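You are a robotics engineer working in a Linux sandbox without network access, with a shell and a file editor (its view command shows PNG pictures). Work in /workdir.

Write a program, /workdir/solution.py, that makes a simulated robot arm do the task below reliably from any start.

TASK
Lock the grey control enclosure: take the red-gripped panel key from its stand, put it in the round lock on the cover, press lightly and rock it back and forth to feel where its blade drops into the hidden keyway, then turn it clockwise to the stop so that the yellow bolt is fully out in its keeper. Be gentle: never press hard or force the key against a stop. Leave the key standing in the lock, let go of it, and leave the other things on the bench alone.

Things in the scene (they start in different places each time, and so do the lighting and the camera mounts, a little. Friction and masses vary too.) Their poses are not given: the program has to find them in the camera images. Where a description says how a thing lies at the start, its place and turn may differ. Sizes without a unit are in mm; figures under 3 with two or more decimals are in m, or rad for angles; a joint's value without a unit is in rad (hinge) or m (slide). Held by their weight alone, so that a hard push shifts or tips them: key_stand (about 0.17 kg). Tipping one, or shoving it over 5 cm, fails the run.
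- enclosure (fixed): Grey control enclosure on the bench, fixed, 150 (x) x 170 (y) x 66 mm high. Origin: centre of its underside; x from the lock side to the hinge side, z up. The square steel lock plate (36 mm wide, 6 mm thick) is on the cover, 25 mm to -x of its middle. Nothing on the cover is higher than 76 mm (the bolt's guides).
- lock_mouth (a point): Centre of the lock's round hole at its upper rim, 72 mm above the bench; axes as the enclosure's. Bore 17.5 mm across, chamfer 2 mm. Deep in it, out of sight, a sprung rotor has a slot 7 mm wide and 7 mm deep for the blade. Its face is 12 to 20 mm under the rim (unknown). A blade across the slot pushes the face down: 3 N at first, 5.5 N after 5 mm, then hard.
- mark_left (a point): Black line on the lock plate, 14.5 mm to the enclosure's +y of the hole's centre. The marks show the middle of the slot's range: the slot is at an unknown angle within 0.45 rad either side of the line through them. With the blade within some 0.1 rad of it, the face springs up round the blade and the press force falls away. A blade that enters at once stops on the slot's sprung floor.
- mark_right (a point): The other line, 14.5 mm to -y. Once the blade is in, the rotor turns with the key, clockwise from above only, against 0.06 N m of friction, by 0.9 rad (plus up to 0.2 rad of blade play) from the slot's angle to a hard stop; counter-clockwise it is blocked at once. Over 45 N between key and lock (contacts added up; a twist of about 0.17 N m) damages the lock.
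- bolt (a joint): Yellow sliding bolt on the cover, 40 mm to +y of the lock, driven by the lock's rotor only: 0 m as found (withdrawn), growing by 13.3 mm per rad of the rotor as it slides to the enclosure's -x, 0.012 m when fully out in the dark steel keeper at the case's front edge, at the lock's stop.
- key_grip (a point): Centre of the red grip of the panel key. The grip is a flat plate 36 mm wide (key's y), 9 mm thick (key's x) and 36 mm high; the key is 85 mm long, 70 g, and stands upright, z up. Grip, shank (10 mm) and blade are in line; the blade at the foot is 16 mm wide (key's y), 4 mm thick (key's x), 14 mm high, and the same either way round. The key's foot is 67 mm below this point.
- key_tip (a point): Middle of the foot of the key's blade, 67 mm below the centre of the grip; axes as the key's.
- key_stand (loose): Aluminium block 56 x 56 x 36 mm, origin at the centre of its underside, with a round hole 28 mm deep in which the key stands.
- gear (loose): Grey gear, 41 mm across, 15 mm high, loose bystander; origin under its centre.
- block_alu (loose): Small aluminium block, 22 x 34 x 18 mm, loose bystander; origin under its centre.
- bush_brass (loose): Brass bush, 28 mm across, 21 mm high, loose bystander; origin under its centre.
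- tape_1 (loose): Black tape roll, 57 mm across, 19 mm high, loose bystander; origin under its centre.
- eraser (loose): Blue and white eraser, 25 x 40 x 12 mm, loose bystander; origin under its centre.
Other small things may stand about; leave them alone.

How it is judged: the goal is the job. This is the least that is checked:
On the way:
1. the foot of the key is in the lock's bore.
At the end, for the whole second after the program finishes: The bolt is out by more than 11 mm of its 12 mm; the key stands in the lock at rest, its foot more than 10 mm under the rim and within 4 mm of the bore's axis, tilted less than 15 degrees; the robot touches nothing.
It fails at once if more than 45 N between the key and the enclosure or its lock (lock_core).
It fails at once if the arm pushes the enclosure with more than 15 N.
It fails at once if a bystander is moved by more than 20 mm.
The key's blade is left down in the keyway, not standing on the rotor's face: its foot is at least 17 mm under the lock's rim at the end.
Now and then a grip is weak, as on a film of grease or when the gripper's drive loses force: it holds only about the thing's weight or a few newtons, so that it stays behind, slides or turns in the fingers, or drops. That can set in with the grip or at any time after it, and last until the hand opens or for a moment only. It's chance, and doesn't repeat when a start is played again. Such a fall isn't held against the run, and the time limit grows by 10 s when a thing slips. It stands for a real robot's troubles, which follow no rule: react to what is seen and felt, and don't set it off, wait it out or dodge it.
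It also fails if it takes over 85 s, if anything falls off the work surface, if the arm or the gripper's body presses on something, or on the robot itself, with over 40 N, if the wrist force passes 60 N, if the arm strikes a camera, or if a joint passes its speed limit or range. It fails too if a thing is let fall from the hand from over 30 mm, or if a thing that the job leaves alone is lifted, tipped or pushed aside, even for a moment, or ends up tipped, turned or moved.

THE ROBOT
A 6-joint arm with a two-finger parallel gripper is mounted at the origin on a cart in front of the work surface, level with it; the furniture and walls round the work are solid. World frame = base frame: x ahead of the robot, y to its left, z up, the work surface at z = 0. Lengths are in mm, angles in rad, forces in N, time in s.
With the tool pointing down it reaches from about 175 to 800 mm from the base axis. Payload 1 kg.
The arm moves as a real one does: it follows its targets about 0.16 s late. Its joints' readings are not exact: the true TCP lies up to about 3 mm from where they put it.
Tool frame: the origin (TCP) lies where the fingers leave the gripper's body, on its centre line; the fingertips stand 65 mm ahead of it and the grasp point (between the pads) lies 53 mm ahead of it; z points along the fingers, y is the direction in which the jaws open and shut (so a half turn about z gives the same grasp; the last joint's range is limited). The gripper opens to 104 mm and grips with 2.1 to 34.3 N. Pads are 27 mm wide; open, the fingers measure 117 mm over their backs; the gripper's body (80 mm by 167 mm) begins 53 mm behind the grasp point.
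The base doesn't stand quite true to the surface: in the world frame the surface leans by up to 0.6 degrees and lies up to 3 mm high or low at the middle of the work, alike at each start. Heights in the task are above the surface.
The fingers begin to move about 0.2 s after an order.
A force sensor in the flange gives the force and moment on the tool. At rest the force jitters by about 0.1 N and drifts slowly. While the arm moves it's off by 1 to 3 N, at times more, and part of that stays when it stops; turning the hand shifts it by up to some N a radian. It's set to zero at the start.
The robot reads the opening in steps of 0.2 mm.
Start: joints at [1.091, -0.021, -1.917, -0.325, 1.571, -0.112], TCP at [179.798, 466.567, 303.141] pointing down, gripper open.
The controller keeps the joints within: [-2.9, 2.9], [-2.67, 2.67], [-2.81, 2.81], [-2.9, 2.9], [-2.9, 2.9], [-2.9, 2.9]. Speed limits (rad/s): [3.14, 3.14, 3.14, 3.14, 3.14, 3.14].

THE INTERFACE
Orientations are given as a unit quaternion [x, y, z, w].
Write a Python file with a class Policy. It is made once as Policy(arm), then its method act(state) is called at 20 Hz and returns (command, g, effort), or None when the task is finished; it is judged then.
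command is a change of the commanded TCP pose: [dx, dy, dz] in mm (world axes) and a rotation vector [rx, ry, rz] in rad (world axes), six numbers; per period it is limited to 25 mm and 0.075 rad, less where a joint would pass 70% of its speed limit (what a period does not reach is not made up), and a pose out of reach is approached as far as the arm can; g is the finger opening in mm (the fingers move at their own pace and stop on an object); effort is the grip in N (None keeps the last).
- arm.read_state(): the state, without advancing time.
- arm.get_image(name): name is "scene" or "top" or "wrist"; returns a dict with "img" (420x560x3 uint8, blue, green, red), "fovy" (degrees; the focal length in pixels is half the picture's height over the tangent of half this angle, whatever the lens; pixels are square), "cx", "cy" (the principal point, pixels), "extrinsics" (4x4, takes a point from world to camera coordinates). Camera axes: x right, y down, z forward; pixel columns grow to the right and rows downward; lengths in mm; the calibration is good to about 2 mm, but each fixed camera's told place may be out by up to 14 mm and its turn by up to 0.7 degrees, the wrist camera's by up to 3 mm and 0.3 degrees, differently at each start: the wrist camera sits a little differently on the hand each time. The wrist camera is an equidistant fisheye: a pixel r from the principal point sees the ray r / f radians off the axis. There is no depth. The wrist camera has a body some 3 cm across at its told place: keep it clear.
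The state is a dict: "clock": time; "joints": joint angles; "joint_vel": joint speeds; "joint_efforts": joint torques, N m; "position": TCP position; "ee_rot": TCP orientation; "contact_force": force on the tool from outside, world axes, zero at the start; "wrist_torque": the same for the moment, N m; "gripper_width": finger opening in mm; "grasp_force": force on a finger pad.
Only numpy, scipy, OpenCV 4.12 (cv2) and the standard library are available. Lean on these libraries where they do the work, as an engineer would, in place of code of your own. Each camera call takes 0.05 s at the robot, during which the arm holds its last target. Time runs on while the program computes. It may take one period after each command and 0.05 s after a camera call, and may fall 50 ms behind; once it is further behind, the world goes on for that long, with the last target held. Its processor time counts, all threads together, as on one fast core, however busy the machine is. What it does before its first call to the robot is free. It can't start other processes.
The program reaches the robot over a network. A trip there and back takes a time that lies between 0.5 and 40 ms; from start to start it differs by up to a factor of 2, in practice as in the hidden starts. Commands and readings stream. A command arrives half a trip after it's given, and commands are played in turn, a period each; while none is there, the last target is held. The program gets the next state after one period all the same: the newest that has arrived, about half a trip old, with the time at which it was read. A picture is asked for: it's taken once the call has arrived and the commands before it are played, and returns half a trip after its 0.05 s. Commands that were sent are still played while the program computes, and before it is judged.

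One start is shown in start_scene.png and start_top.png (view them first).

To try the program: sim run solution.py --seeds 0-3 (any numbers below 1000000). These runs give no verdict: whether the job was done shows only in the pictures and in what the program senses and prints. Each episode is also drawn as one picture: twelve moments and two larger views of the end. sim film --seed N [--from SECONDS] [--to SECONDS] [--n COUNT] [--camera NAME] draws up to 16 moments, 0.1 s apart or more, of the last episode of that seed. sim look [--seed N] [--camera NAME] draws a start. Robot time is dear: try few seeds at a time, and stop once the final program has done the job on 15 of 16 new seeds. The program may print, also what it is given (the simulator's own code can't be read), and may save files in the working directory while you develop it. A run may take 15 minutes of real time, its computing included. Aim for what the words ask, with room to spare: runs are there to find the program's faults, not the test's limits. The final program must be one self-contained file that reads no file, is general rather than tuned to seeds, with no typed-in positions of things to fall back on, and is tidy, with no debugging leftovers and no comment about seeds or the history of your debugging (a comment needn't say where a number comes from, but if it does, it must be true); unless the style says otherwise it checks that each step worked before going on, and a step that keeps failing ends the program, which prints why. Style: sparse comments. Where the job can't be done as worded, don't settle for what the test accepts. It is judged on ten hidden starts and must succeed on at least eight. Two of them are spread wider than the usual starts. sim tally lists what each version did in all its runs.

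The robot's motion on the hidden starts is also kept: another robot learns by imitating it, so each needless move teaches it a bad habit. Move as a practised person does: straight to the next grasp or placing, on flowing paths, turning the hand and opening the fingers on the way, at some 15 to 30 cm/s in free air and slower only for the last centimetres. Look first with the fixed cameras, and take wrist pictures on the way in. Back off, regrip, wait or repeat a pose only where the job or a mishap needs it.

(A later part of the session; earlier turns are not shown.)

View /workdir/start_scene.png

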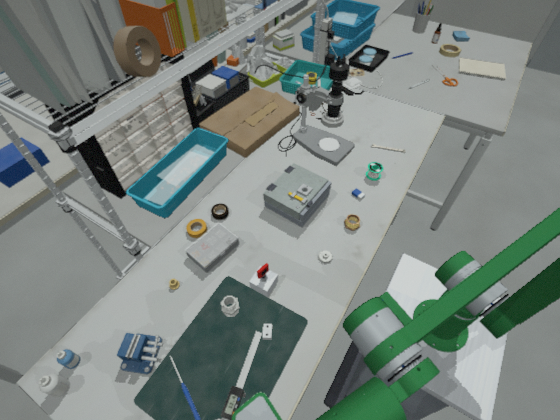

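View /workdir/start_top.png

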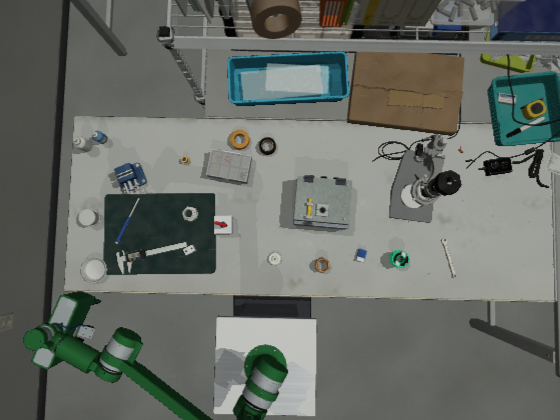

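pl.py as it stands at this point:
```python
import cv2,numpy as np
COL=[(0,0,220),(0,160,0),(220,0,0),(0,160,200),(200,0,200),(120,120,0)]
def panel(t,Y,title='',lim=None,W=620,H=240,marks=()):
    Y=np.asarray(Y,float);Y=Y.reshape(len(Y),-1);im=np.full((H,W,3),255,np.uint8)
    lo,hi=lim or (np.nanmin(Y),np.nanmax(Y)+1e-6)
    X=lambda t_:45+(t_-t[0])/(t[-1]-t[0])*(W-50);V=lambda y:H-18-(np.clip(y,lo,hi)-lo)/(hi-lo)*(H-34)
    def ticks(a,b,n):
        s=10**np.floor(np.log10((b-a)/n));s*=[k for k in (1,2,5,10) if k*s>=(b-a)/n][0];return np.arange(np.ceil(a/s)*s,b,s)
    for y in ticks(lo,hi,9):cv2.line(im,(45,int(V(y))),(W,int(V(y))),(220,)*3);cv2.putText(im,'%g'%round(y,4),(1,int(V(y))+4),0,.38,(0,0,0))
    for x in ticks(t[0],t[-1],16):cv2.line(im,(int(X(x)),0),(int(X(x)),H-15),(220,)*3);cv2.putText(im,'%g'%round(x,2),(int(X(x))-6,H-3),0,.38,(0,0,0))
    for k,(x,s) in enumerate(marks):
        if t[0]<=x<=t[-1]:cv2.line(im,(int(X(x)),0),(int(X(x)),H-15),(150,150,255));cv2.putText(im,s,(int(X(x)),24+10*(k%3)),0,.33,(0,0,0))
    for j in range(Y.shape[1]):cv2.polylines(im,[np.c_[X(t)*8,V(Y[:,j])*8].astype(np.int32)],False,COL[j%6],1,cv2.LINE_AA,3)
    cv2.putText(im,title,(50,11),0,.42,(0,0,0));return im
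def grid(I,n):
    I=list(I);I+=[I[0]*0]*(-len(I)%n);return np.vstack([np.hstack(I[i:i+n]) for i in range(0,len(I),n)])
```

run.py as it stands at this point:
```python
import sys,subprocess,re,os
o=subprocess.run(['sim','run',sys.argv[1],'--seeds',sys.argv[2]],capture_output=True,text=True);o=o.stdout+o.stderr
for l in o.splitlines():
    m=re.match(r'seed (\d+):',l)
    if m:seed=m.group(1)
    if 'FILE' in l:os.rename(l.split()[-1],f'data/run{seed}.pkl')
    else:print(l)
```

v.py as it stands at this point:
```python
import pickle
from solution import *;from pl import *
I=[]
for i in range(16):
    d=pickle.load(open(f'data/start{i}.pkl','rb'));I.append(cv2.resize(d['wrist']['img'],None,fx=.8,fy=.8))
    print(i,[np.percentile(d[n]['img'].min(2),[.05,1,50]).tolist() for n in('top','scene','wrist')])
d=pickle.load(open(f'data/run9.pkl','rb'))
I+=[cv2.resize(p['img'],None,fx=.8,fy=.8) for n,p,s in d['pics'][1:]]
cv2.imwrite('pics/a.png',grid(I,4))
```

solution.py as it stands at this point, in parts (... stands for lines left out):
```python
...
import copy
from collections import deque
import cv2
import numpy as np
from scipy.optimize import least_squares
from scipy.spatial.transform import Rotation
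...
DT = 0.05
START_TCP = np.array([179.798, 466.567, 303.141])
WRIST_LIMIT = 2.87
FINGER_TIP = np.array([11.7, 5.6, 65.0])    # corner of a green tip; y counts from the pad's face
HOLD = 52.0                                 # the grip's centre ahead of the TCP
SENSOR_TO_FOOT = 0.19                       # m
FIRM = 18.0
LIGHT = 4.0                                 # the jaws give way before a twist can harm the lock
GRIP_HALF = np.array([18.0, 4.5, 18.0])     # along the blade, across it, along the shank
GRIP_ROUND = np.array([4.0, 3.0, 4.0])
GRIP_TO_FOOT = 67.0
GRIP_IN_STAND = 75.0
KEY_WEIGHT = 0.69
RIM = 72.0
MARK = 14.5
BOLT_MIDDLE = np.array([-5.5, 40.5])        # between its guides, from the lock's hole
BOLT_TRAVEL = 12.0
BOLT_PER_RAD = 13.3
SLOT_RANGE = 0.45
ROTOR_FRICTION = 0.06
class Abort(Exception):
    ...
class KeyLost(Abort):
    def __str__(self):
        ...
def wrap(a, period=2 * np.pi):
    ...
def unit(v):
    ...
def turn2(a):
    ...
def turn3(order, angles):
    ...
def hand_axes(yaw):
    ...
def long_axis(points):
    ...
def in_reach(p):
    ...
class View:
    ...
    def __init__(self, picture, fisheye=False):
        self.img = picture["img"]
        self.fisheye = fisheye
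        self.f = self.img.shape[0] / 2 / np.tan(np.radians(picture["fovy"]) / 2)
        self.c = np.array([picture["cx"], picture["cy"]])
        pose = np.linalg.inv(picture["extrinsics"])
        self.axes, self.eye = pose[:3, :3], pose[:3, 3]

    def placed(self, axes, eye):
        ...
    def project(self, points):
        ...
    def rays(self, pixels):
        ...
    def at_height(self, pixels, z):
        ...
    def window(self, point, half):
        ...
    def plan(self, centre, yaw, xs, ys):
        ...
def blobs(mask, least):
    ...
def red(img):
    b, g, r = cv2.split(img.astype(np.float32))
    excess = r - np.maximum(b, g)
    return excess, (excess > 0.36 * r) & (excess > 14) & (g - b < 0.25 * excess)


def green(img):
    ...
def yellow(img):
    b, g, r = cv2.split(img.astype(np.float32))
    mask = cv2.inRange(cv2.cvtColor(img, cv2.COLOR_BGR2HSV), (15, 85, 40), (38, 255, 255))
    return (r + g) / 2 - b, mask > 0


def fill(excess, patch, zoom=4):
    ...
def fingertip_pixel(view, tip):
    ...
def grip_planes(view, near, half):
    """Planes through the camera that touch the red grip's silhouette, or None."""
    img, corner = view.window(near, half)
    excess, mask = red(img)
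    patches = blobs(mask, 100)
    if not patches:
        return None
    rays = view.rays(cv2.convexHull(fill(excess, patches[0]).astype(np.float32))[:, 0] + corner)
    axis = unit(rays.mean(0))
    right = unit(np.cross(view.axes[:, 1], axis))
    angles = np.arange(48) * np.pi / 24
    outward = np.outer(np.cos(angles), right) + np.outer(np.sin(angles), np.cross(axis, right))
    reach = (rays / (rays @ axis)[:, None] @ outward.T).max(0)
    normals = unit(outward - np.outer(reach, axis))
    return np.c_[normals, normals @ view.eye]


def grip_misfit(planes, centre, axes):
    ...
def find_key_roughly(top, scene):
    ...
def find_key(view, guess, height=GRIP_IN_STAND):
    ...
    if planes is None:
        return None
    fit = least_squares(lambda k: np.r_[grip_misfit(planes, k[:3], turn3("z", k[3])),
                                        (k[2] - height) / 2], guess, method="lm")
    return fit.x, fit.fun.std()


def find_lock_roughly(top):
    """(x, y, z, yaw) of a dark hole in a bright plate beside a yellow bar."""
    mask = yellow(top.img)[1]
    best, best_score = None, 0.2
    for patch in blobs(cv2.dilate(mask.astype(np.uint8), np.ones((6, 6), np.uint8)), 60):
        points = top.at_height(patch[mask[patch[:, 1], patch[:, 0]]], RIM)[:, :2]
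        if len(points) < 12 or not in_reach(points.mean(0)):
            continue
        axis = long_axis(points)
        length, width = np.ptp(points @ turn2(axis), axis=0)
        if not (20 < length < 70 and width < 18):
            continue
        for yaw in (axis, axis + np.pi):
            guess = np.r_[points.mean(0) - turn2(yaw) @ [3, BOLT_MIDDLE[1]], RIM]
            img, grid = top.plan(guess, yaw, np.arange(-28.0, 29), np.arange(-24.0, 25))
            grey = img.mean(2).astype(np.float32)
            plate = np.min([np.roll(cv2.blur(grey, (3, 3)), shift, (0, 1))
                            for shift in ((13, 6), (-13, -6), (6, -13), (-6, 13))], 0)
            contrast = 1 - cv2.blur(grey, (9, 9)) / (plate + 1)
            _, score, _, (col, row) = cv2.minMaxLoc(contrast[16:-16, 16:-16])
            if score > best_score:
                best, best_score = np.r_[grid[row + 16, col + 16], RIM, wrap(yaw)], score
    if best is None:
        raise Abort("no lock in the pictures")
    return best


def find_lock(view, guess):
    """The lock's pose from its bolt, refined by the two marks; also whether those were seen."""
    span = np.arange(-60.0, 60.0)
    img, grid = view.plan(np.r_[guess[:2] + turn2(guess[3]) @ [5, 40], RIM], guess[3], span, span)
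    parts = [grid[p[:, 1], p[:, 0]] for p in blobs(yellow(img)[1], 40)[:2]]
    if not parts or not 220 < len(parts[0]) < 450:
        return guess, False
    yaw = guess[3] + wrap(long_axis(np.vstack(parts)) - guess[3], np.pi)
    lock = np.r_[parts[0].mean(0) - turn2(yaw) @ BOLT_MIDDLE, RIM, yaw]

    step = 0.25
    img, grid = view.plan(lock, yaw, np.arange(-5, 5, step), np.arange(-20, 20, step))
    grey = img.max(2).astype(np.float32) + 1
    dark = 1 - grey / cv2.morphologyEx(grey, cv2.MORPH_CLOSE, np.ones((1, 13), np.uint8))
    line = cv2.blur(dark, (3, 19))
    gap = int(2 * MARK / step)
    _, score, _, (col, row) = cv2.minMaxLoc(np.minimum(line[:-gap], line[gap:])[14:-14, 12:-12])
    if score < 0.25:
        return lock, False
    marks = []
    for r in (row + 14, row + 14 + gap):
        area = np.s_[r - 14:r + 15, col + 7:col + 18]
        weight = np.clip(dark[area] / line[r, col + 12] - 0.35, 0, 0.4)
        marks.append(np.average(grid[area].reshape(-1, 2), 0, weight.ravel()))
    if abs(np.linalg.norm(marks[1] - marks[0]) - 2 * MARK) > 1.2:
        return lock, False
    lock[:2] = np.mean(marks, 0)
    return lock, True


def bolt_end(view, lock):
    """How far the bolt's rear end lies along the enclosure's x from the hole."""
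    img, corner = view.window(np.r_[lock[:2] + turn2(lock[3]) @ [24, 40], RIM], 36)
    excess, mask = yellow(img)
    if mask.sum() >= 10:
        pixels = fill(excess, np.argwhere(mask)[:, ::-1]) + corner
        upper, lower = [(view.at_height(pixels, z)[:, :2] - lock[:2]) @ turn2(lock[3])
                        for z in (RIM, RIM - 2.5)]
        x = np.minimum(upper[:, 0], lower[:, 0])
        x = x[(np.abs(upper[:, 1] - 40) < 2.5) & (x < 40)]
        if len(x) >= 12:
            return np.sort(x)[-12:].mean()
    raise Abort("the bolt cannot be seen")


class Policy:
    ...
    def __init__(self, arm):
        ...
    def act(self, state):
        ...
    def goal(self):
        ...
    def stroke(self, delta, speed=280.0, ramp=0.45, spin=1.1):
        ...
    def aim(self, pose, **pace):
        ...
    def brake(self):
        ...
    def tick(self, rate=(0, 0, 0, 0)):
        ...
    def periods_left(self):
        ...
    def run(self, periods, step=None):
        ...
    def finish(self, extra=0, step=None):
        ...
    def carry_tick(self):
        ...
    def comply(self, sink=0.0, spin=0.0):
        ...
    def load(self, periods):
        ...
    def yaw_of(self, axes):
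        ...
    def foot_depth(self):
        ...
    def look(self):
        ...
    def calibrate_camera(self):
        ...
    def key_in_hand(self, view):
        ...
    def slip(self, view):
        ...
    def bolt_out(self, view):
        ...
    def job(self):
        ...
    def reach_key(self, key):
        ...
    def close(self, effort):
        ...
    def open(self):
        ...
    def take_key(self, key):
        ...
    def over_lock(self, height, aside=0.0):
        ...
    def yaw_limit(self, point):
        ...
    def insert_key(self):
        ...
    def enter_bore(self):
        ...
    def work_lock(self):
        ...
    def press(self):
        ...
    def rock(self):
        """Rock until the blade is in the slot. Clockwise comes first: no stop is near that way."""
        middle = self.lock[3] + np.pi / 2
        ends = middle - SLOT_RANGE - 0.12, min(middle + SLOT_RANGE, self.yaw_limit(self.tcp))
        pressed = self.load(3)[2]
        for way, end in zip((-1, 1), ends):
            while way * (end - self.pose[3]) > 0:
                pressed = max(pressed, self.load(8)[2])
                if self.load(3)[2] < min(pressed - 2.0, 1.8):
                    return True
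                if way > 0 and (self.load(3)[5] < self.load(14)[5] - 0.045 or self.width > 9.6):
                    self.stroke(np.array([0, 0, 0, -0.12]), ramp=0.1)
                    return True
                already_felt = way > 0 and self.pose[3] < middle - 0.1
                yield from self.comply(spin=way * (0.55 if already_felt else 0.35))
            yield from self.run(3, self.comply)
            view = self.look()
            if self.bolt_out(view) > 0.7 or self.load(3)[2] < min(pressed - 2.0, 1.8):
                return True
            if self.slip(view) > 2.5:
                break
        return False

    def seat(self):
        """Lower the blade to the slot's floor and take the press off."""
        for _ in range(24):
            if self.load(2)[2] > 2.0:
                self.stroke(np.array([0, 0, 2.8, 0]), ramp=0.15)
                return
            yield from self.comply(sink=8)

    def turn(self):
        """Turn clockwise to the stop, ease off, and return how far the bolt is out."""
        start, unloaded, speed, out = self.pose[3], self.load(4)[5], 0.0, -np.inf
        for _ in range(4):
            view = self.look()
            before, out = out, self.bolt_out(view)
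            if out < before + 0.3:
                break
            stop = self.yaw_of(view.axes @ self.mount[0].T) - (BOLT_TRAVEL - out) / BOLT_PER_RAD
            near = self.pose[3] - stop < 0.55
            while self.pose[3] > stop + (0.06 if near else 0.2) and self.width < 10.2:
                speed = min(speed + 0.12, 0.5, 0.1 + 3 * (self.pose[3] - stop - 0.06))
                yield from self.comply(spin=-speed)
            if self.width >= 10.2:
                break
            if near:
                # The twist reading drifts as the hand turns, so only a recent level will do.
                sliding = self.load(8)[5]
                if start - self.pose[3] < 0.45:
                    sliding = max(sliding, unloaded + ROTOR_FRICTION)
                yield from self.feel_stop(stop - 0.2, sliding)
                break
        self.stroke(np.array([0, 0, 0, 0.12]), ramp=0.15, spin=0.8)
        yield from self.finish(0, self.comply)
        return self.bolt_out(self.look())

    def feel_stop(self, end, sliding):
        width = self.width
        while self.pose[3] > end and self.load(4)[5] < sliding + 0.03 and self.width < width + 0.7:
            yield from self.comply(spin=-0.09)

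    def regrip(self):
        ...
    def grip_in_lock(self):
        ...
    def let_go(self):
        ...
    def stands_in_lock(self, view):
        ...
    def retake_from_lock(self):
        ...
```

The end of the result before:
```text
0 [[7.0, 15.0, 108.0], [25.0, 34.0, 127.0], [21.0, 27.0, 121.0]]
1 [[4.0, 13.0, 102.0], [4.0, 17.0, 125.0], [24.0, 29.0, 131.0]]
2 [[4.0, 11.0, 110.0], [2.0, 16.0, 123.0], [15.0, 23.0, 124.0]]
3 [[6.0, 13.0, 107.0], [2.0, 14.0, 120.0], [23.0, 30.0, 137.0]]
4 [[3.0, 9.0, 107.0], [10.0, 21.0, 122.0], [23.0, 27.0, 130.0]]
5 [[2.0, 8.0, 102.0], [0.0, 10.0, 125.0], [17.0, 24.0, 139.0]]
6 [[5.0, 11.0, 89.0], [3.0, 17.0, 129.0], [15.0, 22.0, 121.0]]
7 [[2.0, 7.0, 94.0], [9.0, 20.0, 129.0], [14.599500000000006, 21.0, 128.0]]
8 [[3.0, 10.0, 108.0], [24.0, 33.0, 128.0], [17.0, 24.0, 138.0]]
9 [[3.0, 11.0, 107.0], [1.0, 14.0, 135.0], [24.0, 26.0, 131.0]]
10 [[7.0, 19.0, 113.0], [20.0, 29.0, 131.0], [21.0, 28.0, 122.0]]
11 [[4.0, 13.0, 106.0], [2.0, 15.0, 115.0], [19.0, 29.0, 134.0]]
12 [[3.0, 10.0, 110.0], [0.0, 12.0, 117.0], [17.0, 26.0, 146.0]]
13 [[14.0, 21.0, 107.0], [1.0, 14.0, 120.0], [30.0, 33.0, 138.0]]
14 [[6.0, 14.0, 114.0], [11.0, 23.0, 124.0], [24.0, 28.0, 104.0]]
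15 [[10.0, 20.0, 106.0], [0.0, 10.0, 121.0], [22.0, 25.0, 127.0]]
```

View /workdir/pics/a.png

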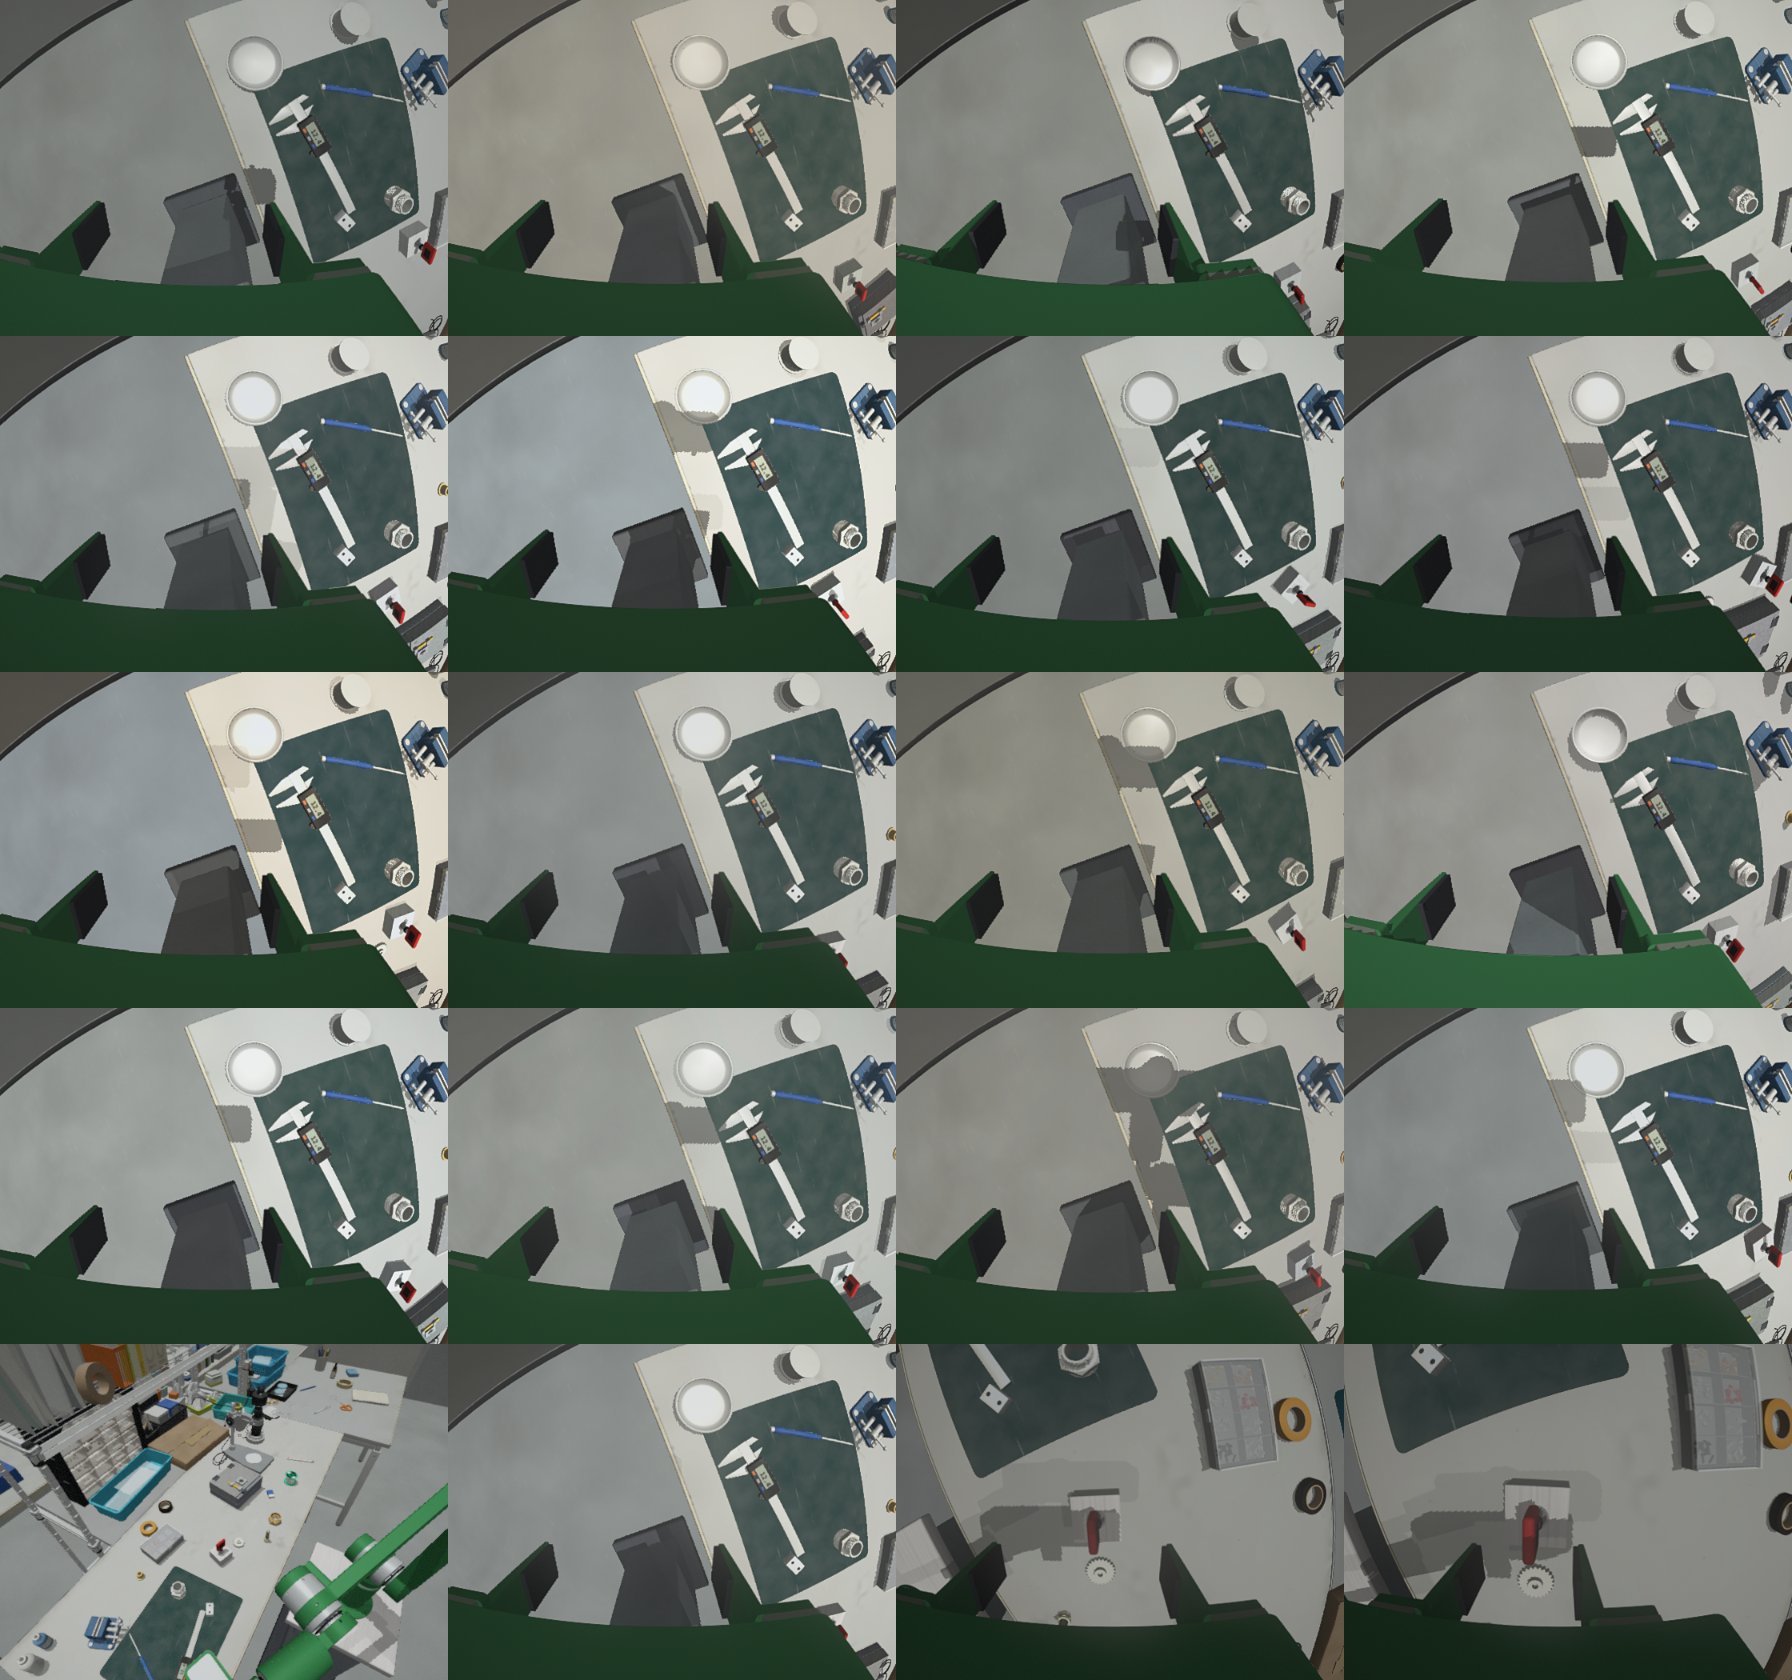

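```bash
cd /workdir; python3 - <<'E'
s=open('solution.py').read()
def rep(a,b):
    global s
    assert s.count(a)==1,a
    s=s.replace(a,b)
rep('''        self.img = picture["img"]
''','''        glare = np.percentile(picture["img"][::4, ::4], 0.5)
        self.img = cv2.subtract(picture["img"], (0.8 * glare,) * 3)
''')
rep('''    excess = r - np.maximum(b, g)
    return excess, (excess > 0.36 * r) & (excess > 14) & (g - b < 0.25 * excess)
''','''    excess = r - np.maximum(b, g)
    return excess, (excess > 0.2 * r) & (excess > 7) & (g - b < 0.25 * excess + 2)
''')
rep("(15, 85, 40)","(15, 95, 25)")
rep('''    patches = blobs(mask, 100)
    if not patches:
        return None
    rays = view.rays(cv2.convexHull(fill(excess, patches[0]).astype(np.float32))[:, 0] + corner)
''','''    patches = blobs(mask, 100)
    if not patches:
        return None
    patch = max(patches, key=lambda p: np.sum((excess[p[:, 1], p[:, 0]] / img[p[:, 1], p[:, 0], 2]) ** 2))
    rays = view.rays(cv2.convexHull(fill(excess, patch).astype(np.float32))[:, 0] + corner)
''')
a=s.index("def bolt_end");b=s.index("class Policy")
s=s[:a]+'''def bolt_tail(view, lock):
    """Distance from the front of the bolt's rear guide to the bolt's rear end."""
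    img, corner = view.window(np.r_[lock[:2] + turn2(lock[3]) @ [20, 40], RIM], 36)
    excess, mask = yellow(img)
    if mask.sum() < 50:
        raise Abort("the bolt cannot be seen")
    pixels = fill(excess, np.argwhere(mask)[:, ::-1]) + corner
    guide, upper, lower = [(view.at_height(pixels, z)[:, :2] - lock[:2]) @ turn2(lock[3])
                           for z in (RIM + 4, RIM, RIM - 4)]
    along_axis = np.abs(upper[:, 1] - 40) < 2.5
    ahead = np.maximum(guide, upper)[along_axis & (upper[:, 0] < 14), 0]
    behind = np.minimum(upper, lower)[along_axis & (upper[:, 0] > 14) & (upper[:, 0] < 40), 0]
    if min(len(ahead), len(behind)) < 30:
        raise Abort("the bolt cannot be seen")
    return np.sort(behind)[-30] - np.sort(ahead)[-30]


'''+s[b:]
s=s.replace("bolt_end(","bolt_tail(")
rep("self.stroke(np.array([0, 0, 2.8, 0]), ramp=0.15)","self.stroke(np.array([0, 0, 1.5, 0]), ramp=0.15)")
rep("self.stroke(np.array([0, 0, 0, 0.12]), ramp=0.15, spin=0.8)\n        yield from self.finish(0, self.comply)","self.stroke(np.array([0, 0, 1.5, 0.09]), ramp=0.05, spin=0.5)\n        yield from self.finish(1, self.comply)")
rep("self.load(4)[5] < sliding + 0.03","self.load(3)[5] < sliding + 0.027");rep("spin=-0.09","spin=-0.065")
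rep("stop + (0.06 if near","stop + (0.05 if near");rep("0.1 + 3 * (self.pose[3] - stop - 0.06)","0.07 + 3.5 * (self.pose[3] - stop - 0.05)")
rep("Lower the blade to the slot's floor and take the press off.","Lower the blade until it rests lightly on the slot's floor.")
open('solution.py','w').write(s)
E
cat > t.py <<'E'
import pickle,time,sys
from solution import *;from pl import *
import solution as S
np.set_printoptions(precision=2,suppress=True,linewidth=220)
def haze(p,k):
    if not k:return p
    lin=(p['img']/255.)**2.2*(.45 if k==1 else 1.7)+(.012 if k==1 else .03)
    return dict(p,img=np.clip(255*lin**(1/2.2)+np.random.randn(*lin.shape)*1.2,0,255).astype(np.uint8))
for i in range(16):
    d=pickle.load(open(f'data/start{i}.pkl','rb'));o=[]
    for k in range(3):
        top,sc=View(haze(d['top'],k)),View(haze(d['scene'],k))
        class A:
            get_image=lambda s,n:haze(d[n],k)
        P=Policy(A());st=d['state'];P.tcp=st['position'];P.axes=Rotation.from_quat(st['ee_rot']).as_matrix();P.width=st['gripper_width'];P.calibrate_camera()
        o.append(np.r_[find_key_roughly(top,sc)[[0,1]],find_lock_roughly(top)[[0,1,3]],P.camera_shift])
    print(i,o[0],o[1]-o[0],o[2]-o[0])
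LK={0:[388.1,-241.45,72,-.2],1:[574.55,-177.3,72,.27],2:[420.05,-157.65,72,.163],3:[586.25,-229.54,72,.05],4:[543.36,-133.9,72,.14],5:[468.82,-216.33,72,.16],7:[447.83,-41.38,72,-.16],8:[445,-167.25,72,-.25],6:[503.69,-136.2,72,-.08],10:[484.07,-275.31,72,.09],11:[584.87,-292.18,72,.22],12:[586.12,-205.64,72,.27],13:[452.41,-101.94,72,-.19],9:None}
for i in LK:
  d=pickle.load(open(f'data/run{i}.pkl','rb'))
  for k in range(3):
    V=[]
    for n,p,s in d['pics'][3:]:
        v=View(haze(p,k),True);v.eye=v.eye+v.axes@d['shift'];V.append(v)
    s=d['pics'][4][2];M=Rotation.from_quat(s['ee_rot']).as_matrix()
    r=find_key(V[1],np.r_[s['position'][:2],75,np.arctan2(M[1,0],M[0,0])]);o=f'{i} {r[0]} {r[1]:.2f}'
    if LK[i]:
        L=np.array(LK[i]);j=4 if i<5 else 5;f=find_lock(V[j],L+[3,-3,0,.03]);T=np.array([bolt_tail(v,L) for v in V[j:]])
        o+=f' lock {f[0]-L} {f[1]} {T[0]:.2f} {T[0]-T[1:]}'
    print(o)
E
python3 t.py
```

```text
0 [ 525.27  127.52  391.51 -237.71   -0.19   -2.08   -2.48   -0.2 ] [ 0.15  0.05  0.32 -0.13 -0.01  0.04  0.19 -0.09] [-0.1   0.11 -0.65  0.08 -0.01  0.02  0.11 -0.  ]
1 [ 475.57   45.54  564.06 -158.88    0.27    0.89   -1.99   -0.42] [ 0.    0.   -0.2  -0.12  0.02 -0.03  0.04 -0.3 ] [ 0.28  0.2  -0.76 -0.17  0.   -0.02  0.09 -0.17]
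2 [ 468.35   42.4   428.54 -151.11    0.16   -1.78   -2.62   -1.52] [ 0.03 -0.41  0.03 -0.13  0.01 -0.04  0.14  0.13] [ 0.07 -0.    1.    0.06 -0.    0.02  0.09  0.1 ]
3 [ 483.91   37.55  586.87 -240.34    0.06   -1.32   -0.87    0.66] [-0.    0.54  0.17  0.07 -0.01  0.05  0.17 -0.09] [-0.21  0.34  0.17  0.07 -0.01  0.09  0.17 -0.27]
4 [ 431.32  108.51  529.55 -126.8     0.12   -1.25    0.45   -2.55] [-0.11 -0.42 -0.    0.03  0.01  0.01  0.29 -0.21] [-0.11 -0.42  0.93 -0.82  0.01  0.08  0.22 -0.13]
5 [ 426.25  122.1   464.11 -214.07    0.16   -1.87    1.79   -1.58] [ 0.    0.    0.    0.    0.   -0.3   0.14  0.43] [ 0.    0.    0.    0.    0.   -0.14  0.04  0.33]
6 [ 463.71  123.78  503.01 -139.84   -0.08   -2.15   -1.21    1.18] [ 0.03  0.73 -0.05 -0.13  0.01 -0.03  0.15 -0.15] [ 0.02  0.15 -0.05 -0.13  0.01 -0.18  0.11  0.13]
7 [520.99 134.05 448.87 -41.07  -0.14  -0.39  -1.09  -0.14] [-0.06  0.13  0.08 -0.17 -0.01  0.18  0.21  0.25] [ 0.    0.    0.08 -0.17 -0.01 -0.2   0.15 -0.32]
8 [ 475.71  118.9   442.93 -172.78   -0.26   -0.39   -1.6    -0.14] [ 0.    0.   -0.05 -0.12  0.01  0.1   0.2  -0.72] [ 0.    0.   -0.3  -1.09  0.01  0.19  0.13 -0.51]
9 [ 439.7    75.52  520.06 -239.92   -0.17   -2.54   -0.72    0.1 ] [-0.19  0.1   0.62  0.65  0.01 -0.32  0.12  0.23] [ 0.12  0.55  0.57 -0.1   0.    0.04  0.02 -0.41]
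10 [ 454.81  127.5   480.16 -267.65    0.08    0.8    -1.85   -2.47] [ 0.13 -0.02  0.    0.    0.   -0.12  0.19 -0.48] [ 0.    0.    1.    0.08  0.   -0.04  0.12 -0.1 ]
11 [ 402.87  117.52  567.55 -288.73    0.23   -2.4    -2.56   -2.25] [ 0.    0.    0.23  0.16 -0.01  0.04  0.04 -0.2 ] [ 0.    0.    0.23  0.16 -0.01 -0.02  0.03  0.02]
12 [ 467.56   77.89  584.27 -194.3     0.25   -1.01   -0.28    1.58] [ 0.08 -0.38  0.19 -0.03  0.01 -0.07  0.23  0.02] [ 0.    0.    0.19 -0.03  0.01 -0.11  0.56 -0.07]
13 [461.87 108.8  678.14 -42.43  -1.3   -2.92  -1.03   0.72] [-0.07 -0.14  1.11 -1.94  0.09 -0.03  0.24 -0.57] [  -0.07   -0.14 -215.28  -51.53    1.09   -0.1     0.1    -0.18]
14 [492.71 108.31 448.4  -48.95  -0.14  -1.86  -2.01  -0.29] [ 0.12 -0.01  0.29 -0.03  0.   -0.16  0.15  0.15] [ 0.    0.    0.29 -0.03  0.   -0.04  0.06 -0.12]
15 [523.54 144.77 446.71 -74.15  -0.01   1.62  -0.79   1.24] [ 0.    0.   -0.08 -0.01  0.    0.1   0.16  0.11] [ 0.15  0.32  0.08 -0.06 -0.   -0.17  0.24 -0.35]
0 [518.76 125.1   72.84   1.28] 0.19 lock [-0.14 -0.29  0.    0.  ] True 22.87 [-0.21 11.95 12.16]
0 [518.88 125.32  73.38   1.28] 0.16 lock [-0.14 -0.26  0.    0.  ] True 22.87 [-0.11 11.95 12.18]
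0 [518.84 125.3   73.23   1.28] 0.17 lock [-0.14 -0.28  0.    0.  ] True 22.87 [-0.2  11.97 12.12]
1 [487.9   27.72  73.59   1.47] 0.16 lock [-0.01 -0.39  0.    0.  ] True 22.81 [-0.02 12.32 12.41]
1 [487.98  27.96  74.     1.47] 0.13 lock [-0.02 -0.35  0.    0.01] True 22.83 [ 0.12 12.37 12.58]
1 [487.96  27.87  73.85   1.47] 0.12 lock [-0.01 -0.39  0.    0.  ] True 22.81 [-0.03 12.37 12.52]
2 [459.48  36.24  72.32   1.67] 0.23 lock [-0.08 -0.15  0.   -0.  ] True 22.79 [-0.06 12.49 12.47]
2 [459.47  36.47  72.69   1.66] 0.22 lock [-0.08 -0.15  0.   -0.  ] True 22.79 [-0.06 12.63 12.53]
2 [459.5   36.46  72.68   1.67] 0.20 lock [-0.08 -0.15  0.    0.  ] True 22.79 [-0.06 12.61 12.52]
3 [486.09  46.8   73.04   2.  ] 0.18 lock [-0.13 -0.3   0.   -0.  ] True 22.74 [-0.06 11.99 11.97]
3 [486.05  46.98  73.85   2.  ] 0.13 lock [-0.14 -0.33  0.   -0.  ] True 22.74 [ 0.06 11.91 12.15]
3 [486.07  47.    73.7    2.  ] 0.14 lock [-0.13 -0.29  0.   -0.  ] True 22.73 [-0.06 11.99 12.02]
4 [442.27 102.2   73.4    1.46] 0.16 lock [-0.07 -0.18  0.    0.01] True 22.73 [-0.24 12.36 12.46]
4 [442.36 102.59  74.09   1.46] 0.15 lock [-0.07 -0.11  0.    0.01] True 22.74 [-0.15 12.37 12.54]
4 [442.33 102.39  73.85   1.46] 0.15 lock [-0.09 -0.15  0.    0.01] True 22.74 [-0.14 12.41 12.53]
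5 [428.13 121.61  72.67   2.03] 0.20 lock [ 0. -0.  0. -0.] True 22.83 [-0.04 -0.12  0.26 -0.07  7.29 12.33 12.45]
5 [428.04 122.11  73.49   2.03] 0.16 lock [ 0.01 -0.01  0.   -0.01] True 22.84 [-0.   -0.11  0.39 -0.07  7.45 12.34 12.53]
5 [428.09 121.87  73.11   2.03] 0.17 lock [ 0.01  0.01  0.   -0.01] True 22.83 [-0.03 -0.11  0.36 -0.09  7.36 12.39 12.48]
7 [521.56 133.64  72.71   0.95] 0.23 lock [ 0.   -0.01  0.   -0.  ] True 22.77 [-0.01  0.06  0.51  0.03  7.72 12.56 12.41]
7 [521.9  133.87  73.82   0.95] 0.14 lock [ 0.    0.04  0.   -0.  ] True 22.77 [ 0.01  0.06  0.63  0.01  7.88 12.89 12.41]
7 [521.77 133.8   73.42   0.95] 0.17 lock [ 0.01 -0.01  0.   -0.  ] True 22.77 [ 0.    0.06  0.59  0.03  7.83 12.9  12.41]
8 [476.49 122.79  71.95   1.16] 0.28 lock [-0.01 -0.03  0.   -0.  ] True 22.94 [ 0.02 -0.05  0.13  5.64 12.3  12.35]
8 [476.75 123.07  72.69   1.16] 0.22 lock [ 0.01 -0.07  0.    0.  ] True 22.94 [ 0.02  0.07  0.16  5.86 12.26 12.37]
8 [476.68 123.02  72.53   1.16] 0.24 lock [-0.01 -0.04  0.    0.  ] True 22.94 [ 0.02 -0.04  0.16  5.82 12.27 12.4 ]
6 [467.84 127.14  72.89   2.44] 0.21 lock [0.   0.02 0.   0.01] True 23.03 [-0.05  0.05 -0.14  2.95  3.03  9.07 12.76 12.7 ]
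6 [467.62 127.39  73.52   2.44] 0.20 lock [0.   0.02 0.   0.01] True 23.18 [ 0.09  0.02  0.11  3.21  3.31  9.62 12.97 13.07]
6 [467.65 127.37  73.43   2.44] 0.19 lock [0.01 0.01 0.   0.01] True 23.20 [ 0.11  0.09  0.12  3.18  3.32  9.66 13.02 13.01]
10 [457.49 120.37  73.01   1.67] 0.19 lock [ 0.   -0.01  0.    0.01] True 22.98 [ 0.09 -0.01 -0.02  0.05  5.33 12.19 12.29]
10 [457.59 120.74  73.79   1.67] 0.13 lock [ 0.02 -0.02  0.    0.01] True 23.03 [-0.02  0.02  0.04  0.09  5.39 12.23 12.29]
10 [457.57 120.59  73.51   1.67] 0.15 lock [ 0.01 -0.01  0.    0.01] True 22.98 [-0.06  0.01 -0.03  0.03  5.34 12.15 12.28]
11 [421.88 117.09  71.94   0.94] 0.30 lock [ 0.   -0.01  0.   -0.01] True 23.04 [-0.05 -0.11 -0.04  0.07  5.69 12.04 12.  ]
11 [421.94 117.29  72.47   0.93] 0.28 lock [ 0.   -0.    0.   -0.01] True 23.02 [-0.07 -0.1  -0.03  0.06  5.66 11.99 11.99]
11 [421.99 117.25  72.34   0.94] 0.26 lock [ 0.01 -0.    0.   -0.01] True 23.03 [-0.05 -0.12 -0.03  0.09  5.67 12.01 11.98]
12 [467.62  65.45  72.3    1.06] 0.26 lock [ 0. -0.  0.  0.] True 22.72 [-0.12 -0.12 -0.09  0.37 -0.03  7.52 12.18 12.25]
12 [467.89  65.78  73.15   1.05] 0.19 lock [-0.    0.01  0.    0.  ] True 22.71 [-0.01 -0.1  -0.09  0.43 -0.03  7.57 12.24 12.28]
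12 [467.89  65.73  73.07   1.06] 0.20 lock [ 0.   -0.01  0.    0.  ] True 22.71 [-0.13 -0.13 -0.1   0.44 -0.02  7.56 12.18 12.3 ]
13 [451.01  97.55  73.65   1.13] 0.13 lock [-0.   -0.01  0.   -0.  ] True 23.07 [ 0.12  0.01  0.2   0.25  0.41  7.04 12.34 12.22]
13 [451.04  97.65  73.94   1.13] 0.11 lock [ 0.01  0.    0.   -0.  ] True 23.07 [ 0.14  0.    0.17  0.24  0.47  7.   12.38 12.26]
13 [451.03  97.61  73.84   1.13] 0.12 lock [-0.   -0.01  0.   -0.  ] True 22.96 [ 0.01 -0.1   0.09  0.13  0.33  6.95 12.24 12.11]
9 [426.78  67.88  73.93   1.26] 0.14
9 [426.89  68.21  74.79   1.25] 0.18
9 [426.83  67.94  74.21   1.26] 0.13
```

```bash
cd /workdir; python3 - <<'E'
s=open('solution.py').read()
def rep(a,b):
    global s
    assert s.count(a)==1,a
    s=s.replace(a,b)
rep("RIM, RIM - 4)]","RIM, RIM - 3)]");rep("self.bolt_out(view) > 0.7","self.bolt_out(view) > 0.8")
a=s.index("def find_lock_roughly");b=s.index("def find_lock(")
s=s[:a]+'''def lock_likeness(view, guess, reach):
    """Best score and place, near the guess, of a dark hole in a plate beside a yellow bar."""
    img, grid = view.plan(guess, guess[3], np.arange(-24.0 - reach, 25 + reach), np.arange(-56.0 - reach, 57 + reach))
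    grey = img.mean(2).astype(np.float32)
    plate = np.min([np.roll(cv2.blur(grey, (3, 3)), shift, (0, 1))
                    for shift in ((13, 6), (-13, -6), (6, -13), (-6, 13))], 0)
    hole = np.maximum(1 - cv2.blur(grey, (9, 9)) / (plate + 1), 0)
    bar = cv2.blur(yellow(img)[1].astype(np.float32), (25, 5))
    middle, left, right = (np.roll(bar, (-y, 5), (0, 1)) for y in (40, 52, 28))
    _, score, _, (col, row) = cv2.minMaxLoc((hole * (middle - left - right))[56:-56, 24:-24])
    return score, np.r_[grid[row + 56, col + 24], RIM, wrap(guess[3])]


def find_lock_roughly(top, scene):
    """(x, y, z, yaw) of the lock, tried beside each yellow bar in the top picture."""
    mask = yellow(top.img)[1]
    found = []
    for patch in blobs(cv2.dilate(mask.astype(np.uint8), np.ones((6, 6), np.uint8)), 60):
        points = top.at_height(patch[mask[patch[:, 1], patch[:, 0]]], RIM)[:, :2]
        if len(points) < 12 or not in_reach(points.mean(0)):
            continue
        axis = long_axis(points)
        length, width = np.ptp(points @ turn2(axis), axis=0)
        if not (20 < length < 75 and width < 20):
            continue
        for yaw in (axis, axis + np.pi):
            score, lock = lock_likeness(top, np.r_[points.mean(0) - turn2(yaw) @ [3, 40], RIM, yaw], 10)
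            if score > 0.12:
                found.append((score + lock_likeness(scene, lock, 35)[0], lock))
    if not found:
        raise Abort("no lock in the pictures")
    return max(found, key=lambda f: f[0])[1]


'''+s[b:]
rep("find_lock_roughly(top)\n        rough","find_lock_roughly(top, scene)\n        rough")
open('solution.py','w').write(s)
E
cat > t2.py <<'E'
exec(open('t.py').read().split('for i in range(16)')[0])
f=S.lock_likeness;L=[]
def g(*a):
    r=f(*a);L.append(round(r[0],2));return r
S.lock_likeness=g
for i in range(16):
    d=pickle.load(open(f'data/start{i}.pkl','rb'));o=''
    for k in range(3):
        t=time.time();top,sc=View(haze(d['top'],k)),View(haze(d['scene'],k));L.clear();o+=f'{find_lock_roughly(top,sc)[[0,1,3]]} {L} | '
        if k==0:o+='%.3f '%(time.time()-t)
    print(i,o)
E
python3 t2.py; cat solution.py dbg.py > dev.py; python3 run.py dev.py 9,14-20 | grep -v -e drawn -e printed -e find_ -e '= True'
```

```text
0 [ 391.41 -238.2    -0.19] [0.02, 0.65, 0.44] | 0.088 [ 391.4  -238.25   -0.2 ] [0.02, 0.7, 0.45] | [ 391.73 -238.33   -0.21] [0.02, 0.69, 0.45] | 
1 [ 563.92 -158.39    0.27] [0.0, 0.73, 0.5] | 0.046 [ 562.99 -158.57    0.27] [0.0, 0.77, 0.55] | [ 563.48 -158.59    0.27] [0.0, 0.77, 0.54] | 
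2 [ 428.46 -150.62    0.16] [0.02, 0.8, 0.4] | 0.042 [ 428.5  -150.86    0.17] [0.03, 0.82, 0.45] | [ 428.5  -150.86    0.17] [0.03, 0.83, 0.44] | 
3 [ 586.84 -239.85    0.06] [0.02, 0.67, 0.51] | 0.039 [ 587.02 -239.78    0.05] [0.03, 0.73, 0.57] | [ 587.02 -239.78    0.05] [0.02, 0.72, 0.56] | 
4 [ 529.61 -127.29    0.12] [0.05, 0.64, 0.51] | 0.038 [ 529.65 -127.33    0.12] [0.06, 0.7, 0.55] | [ 530.42 -127.12    0.13] [0.05, 0.69, 0.54] | 
5 [ 464.19 -214.56    0.16] [0.0, 0.78, 0.63] | 0.038 [ 464.03 -213.57    0.16] [-0.0, 0.82, 0.69] | [ 464.19 -214.56    0.16] [-0.0, 0.82, 0.69] | 
6 [ 502.97 -140.34   -0.08] [0.01, 0.63, 0.44, 0.0, 0.0] | 0.057 [ 502.93 -139.6    -0.07] [0.01, 0.69, 0.5] | [ 502.99 -139.47   -0.08] [0.01, 0.68, 0.48] | 
7 [448.8  -41.57  -0.14] [0.02, 0.62, 0.57] | 0.037 [448.88 -41.74  -0.16] [0.03, 0.68, 0.61] | [448.88 -41.74  -0.16] [0.02, 0.68, 0.6] | 
8 [ 442.8  -173.26   -0.26] [0.08, 0.71, 0.52] | 0.035 [ 442.75 -173.39   -0.26] [0.09, 0.77, 0.54] | [ 442.75 -173.39   -0.26] [0.09, 0.75, 0.53, 0.0, -0.0] | 
9 [ 520.15 -239.43   -0.17] [0.07, 0.78, 0.54] | 0.031 [ 520.33 -239.44   -0.18] [0.07, 0.82, 0.6] | [ 520.69 -239.65   -0.18] [0.07, 0.82, 0.59] | 
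10 [ 480.12 -267.15    0.08] [-0.0, 0.67, 0.36] | 0.054 [ 480.26 -267.03    0.08] [-0.0, 0.71, 0.38] | [ 480.12 -267.15    0.08] [-0.0, 0.7, 0.37] | 
11 [ 567.44 -288.24    0.23] [-0.0, 0.82, 0.41] | 0.044 [ 567.89 -289.06    0.22] [-0.0, 0.84, 0.46] | [ 567.66 -289.22    0.23] [-0.0, 0.84, 0.45] | 
12 [ 584.4  -194.78    0.25] [0.0, 0.72, 0.54] | 0.036 [ 584.34 -193.85    0.26] [0.0, 0.77, 0.6] | [ 584.15 -193.95    0.26] [0.0, 0.75, 0.59] | 
13 [462.21 -92.27  -0.22] [0.07, 0.64, 0.56, 0.0, 0.19, 0.02] | 0.070 [462.92 -93.34  -0.22] [0.08, 0.69, 0.62] | [462.97 -93.47  -0.22] [0.07, 0.67, 0.61, 0.0, 0.15, 0.0] | 
14 [448.47 -48.45  -0.14] [0.01, 0.78, 0.44] | 0.033 [448.76 -48.48  -0.14] [0.0, 0.81, 0.48] | [448.22 -48.4   -0.14] [0.0, 0.82, 0.47] | 
15 [446.71 -73.65  -0.01] [-0.0, 0.64, 0.64, 0.0, 0.01] | 0.052 [446.8  -73.71  -0.02] [-0.0, 0.68, 0.7] | [446.8  -73.71  -0.02] [-0.0, 0.67, 0.7] | 
seed 9: ran (23.45 s)
  peaks (forces smoothed over 0.04 s; joint_speed as a share of its limit): {'wrist_N': 3.96, 'joint_speed': 0.23}
    3.32 take_key>
    4.07 insert_key> 45.463 -0.141
    6.58 enter_bore> -16.092 -0.002
    8.28 press> 7.024 -0.002
    9.88  slip 4.301 [  0.05   0.   115.57]
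    9.88  press = False
    The key has slipped or makes no headway; gripping it again.
    9.88 regrip> 17.567 -0.004
    10.89  slip 5.654 [ -0.2    0.   120.45]
    10.89 press> 17.003 -0.002
    11.50  slip 3.826 [  1.96   0.   123.84]
    11.50  press = False
    The key has slipped or makes no headway; gripping it again.
    11.50 regrip> 21.388 -0.002
    13.15  slip 8.942 [ -0.95   0.   114.9 ]
    13.15 press> 17.141 -0.002
    13.71  slip 2.074 [  0.36   0.   116.67]
    13.71 rock> 20.217 -0.002
    15.56  bolt_out 0.701 yaw -0.562 stop -1.412
    15.56  slip 3.651 [  2.32   0.   119.95]
    15.56  rock = False
    The key has slipped or makes no headway; gripping it again.
    15.56 regrip> 25.071 -0.562
    16.57  slip 1.634 [  0.9    0.   118.31]
    16.57 press> 21.876 -0.576
    17.22  slip 3.071 [  4.     0.   120.52]
    17.22  press = False
    The key has slipped or makes no headway; gripping it again.
    17.22 regrip> 25.555 -0.579
    18.23  slip 6.305 [ -0.35   0.   114.7 ]
    18.23 press> 21.584 -0.579
    19.48  slip 4.597 [  3.36   0.   110.89]
    19.48  press = False
    The key has slipped or makes no headway; gripping it again.
    19.48 regrip> 25.743 -0.579
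    20.48  slip 6.399 [  0.72   0.   116.86]
    20.48 press> 22.161 -0.58
    21.09  slip 2.592 [  3.53   0.   118.65]
    21.09  press = False
    The key has slipped or makes no headway; gripping it again.
    21.09 regrip> 24.885 -0.579
    22.10  slip 4.313 [ -1.06   0.   115.48]
    Stopped: the lock does not turn to its stop
seed 14: ran (17.4 s)
  peaks (forces smoothed over 0.04 s; joint_speed as a share of its limit): {'wrist_N': 2.89, 'joint_speed': 0.3}
    3.32 take_key>
    4.07 insert_key> 45.743 0.305
    6.03 enter_bore> -16.077 -0.003
    7.73 press> 7.026 -0.002
    9.28 rock> 20.402 -0.002
    10.24 seat> 22.793 -0.265
    10.99 turn> 25.641 -0.317
    10.99  bolt_out 0.027 yaw -0.317 stop -1.218
    12.54  bolt_out 4.351 yaw -0.946 stop -1.521
    13.79 feel_stop> 26.464 -1.458
    14.89  bolt_out 11.734 yaw -1.48 stop -1.5
    14.89  turn = 11.734
    14.89 let_go> 25.615 -1.482
    Locked: the bolt is out and the key stands in the lock.
seed 15: ran (17.92 s)
  peaks (forces smoothed over 0.04 s; joint_speed as a share of its limit): {'wrist_N': 2.68, 'joint_speed': 0.24}
    3.32 take_key>
    4.08  slip 1.035 [ -0.28   0.   120.35]
    4.08 insert_key> 49.22 -0.066
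    5.38  slip 1.339 [  0.16   0.   119.01]
    6.28 enter_bore> -16.082 -0.003
    6.28  slip 1.176 [ -0.19   0.   120.19]
    7.89 press> 7.198 -0.002
    9.39 rock> 20.119 -0.003
    10.40 seat> 22.432 -0.282
    11.20 turn> 25.721 -0.335
    11.20  bolt_out 0.117 yaw -0.335 stop -1.228
    12.75  bolt_out 4.735 yaw -0.968 stop -1.514
    13.96 feel_stop> 26.467 -1.451
    15.41  bolt_out 11.855 yaw -1.498 stop -1.509
    15.41  turn = 11.855
    15.41 let_go> 25.685 -1.498
    Locked: the bolt is out and the key stands in the lock.
seed 16: ran (20.17 s)
  peaks (forces smoothed over 0.04 s; joint_speed as a share of its limit): {'wrist_N': 2.75, 'joint_speed': 0.36}
    3.19 take_key>
    4.00  slip 0.761 [  0.1    0.   119.39]
    4.00 insert_key> 47.613 0.599
    6.09 enter_bore> -16.504 -0.002
    7.85  slip 3.472 [  0.05   0.   122.86]
    7.85 press> 10.891 -0.002
    8.96 rock> 19.852 -0.0
    10.82  bolt_out 0.425 yaw -0.565 stop -1.436
    12.78 seat> 21.798 0.208
    13.58 turn> 25.715 0.265
    13.58  bolt_out 0.245 yaw 0.265 stop -0.619
    15.14  bolt_out 7.115 yaw -0.367 stop -0.735
    16.01 feel_stop> 26.19 -0.673
    17.66  bolt_out 12.557 yaw -0.732 stop -0.69
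    17.66  turn = 12.557
    17.66 let_go> 25.632 -0.735
    Locked: the bolt is out and the key stands in the lock.
seed 17: ran (18.6 s)
  peaks (forces smoothed over 0.04 s; joint_speed as a share of its limit): {'wrist_N': 3.1, 'joint_speed': 0.25}
    3.52 take_key>
    4.27 insert_key> 46.758 -0.159
    6.58 enter_bore> -16.06 -0.003
    8.38 press> 7.138 -0.002
    10.28 rock> 23.857 -0.003
    12.14  bolt_out 6.489 yaw -0.565 stop -0.979
    12.14 seat> 25.082 -0.565
    12.14 turn> 25.082 -0.565
    12.14  bolt_out 6.596 yaw -0.571 stop -0.977
    13.29 feel_stop> 23.925 -0.911
    16.09  bolt_out 12.777 yaw -1.045 stop -0.987
    16.09  turn = 12.777
    16.09 let_go> 22.566 -1.045
    Locked: the bolt is out and the key stands in the lock.
seed 18: ran (17.75 s)
  peaks (forces smoothed over 0.04 s; joint_speed as a share of its limit): {'wrist_N': 3.11, 'joint_speed': 0.24}
    3.33 take_key>
    4.15 insert_key> 49.156 0.221
    6.18 enter_bore> -16.504 -0.002
    7.94 press> 7.44 -0.002
    9.80 rock> 24.031 -0.002
    11.66  bolt_out 5.506 yaw -0.562 stop -1.05
    11.66 seat> 24.947 -0.561
    11.66 turn> 24.947 -0.561
    11.66  bolt_out 5.641 yaw -0.569 stop -1.047
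    12.97 feel_stop> 24.081 -0.982
    15.22  bolt_out 11.72 yaw -1.081 stop -1.102
    15.22  turn = 11.72
    15.22 let_go> 22.898 -1.083
    Locked: the bolt is out and the key stands in the lock.
seed 19: ran (19.27 s)
  peaks (forces smoothed over 0.04 s; joint_speed as a share of its limit): {'wrist_N': 3.12, 'joint_speed': 0.41}
    3.32 take_key>
    4.08  slip 1.644 [ -1.54   0.   118.14]
    The grip is not holding; putting the key down and gripping it again.
    5.83  slip 1.159 [ -1.47   0.   116.98]
    6.28 insert_key> 43.331 0.572
    8.64 enter_bore> -16.073 -0.004
    10.39 press> 7.43 -0.002
    12.14 rock> 23.222 -0.0
    14.00  bolt_out 4.319 yaw -0.566 stop -1.143
    14.00 seat> 23.818 -0.566
    14.00 turn> 23.818 -0.566
    14.00  bolt_out 4.411 yaw -0.572 stop -1.143
    14.96  bolt_out 8.411 yaw -0.89 stop -1.159
    15.61 feel_stop> 23.337 -1.098
    16.76  bolt_out 11.8 yaw -1.123 stop -1.138
    16.76  turn = 11.8
    16.76 let_go> 22.372 -1.123
    Locked: the bolt is out and the key stands in the lock.
seed 20: ran (19.97 s)
  peaks (forces smoothed over 0.04 s; joint_speed as a share of its limit): {'wrist_N': 3.27, 'joint_speed': 0.29}
    3.18 take_key>
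    4.00 insert_key> 47.11 -0.081
    6.13 enter_bore> -16.503 -0.001
    7.89 press> 7.441 -0.002
    9.35 rock> 19.936 -0.003
    11.21  bolt_out -0.158 yaw -0.566 stop -1.48
    13.17 seat> 21.889 0.212
    13.97 turn> 25.665 0.262
    13.97  bolt_out -0.008 yaw 0.262 stop -0.641
    15.53  bolt_out 7.383 yaw -0.367 stop -0.714
    16.34 feel_stop> 26.357 -0.651
    17.44  bolt_out 11.769 yaw -0.676 stop -0.693
    17.44  turn = 11.769
    17.44 let_go> 25.383 -0.678
    Locked: the bolt is out and the key stands in the lock.
8 run
```

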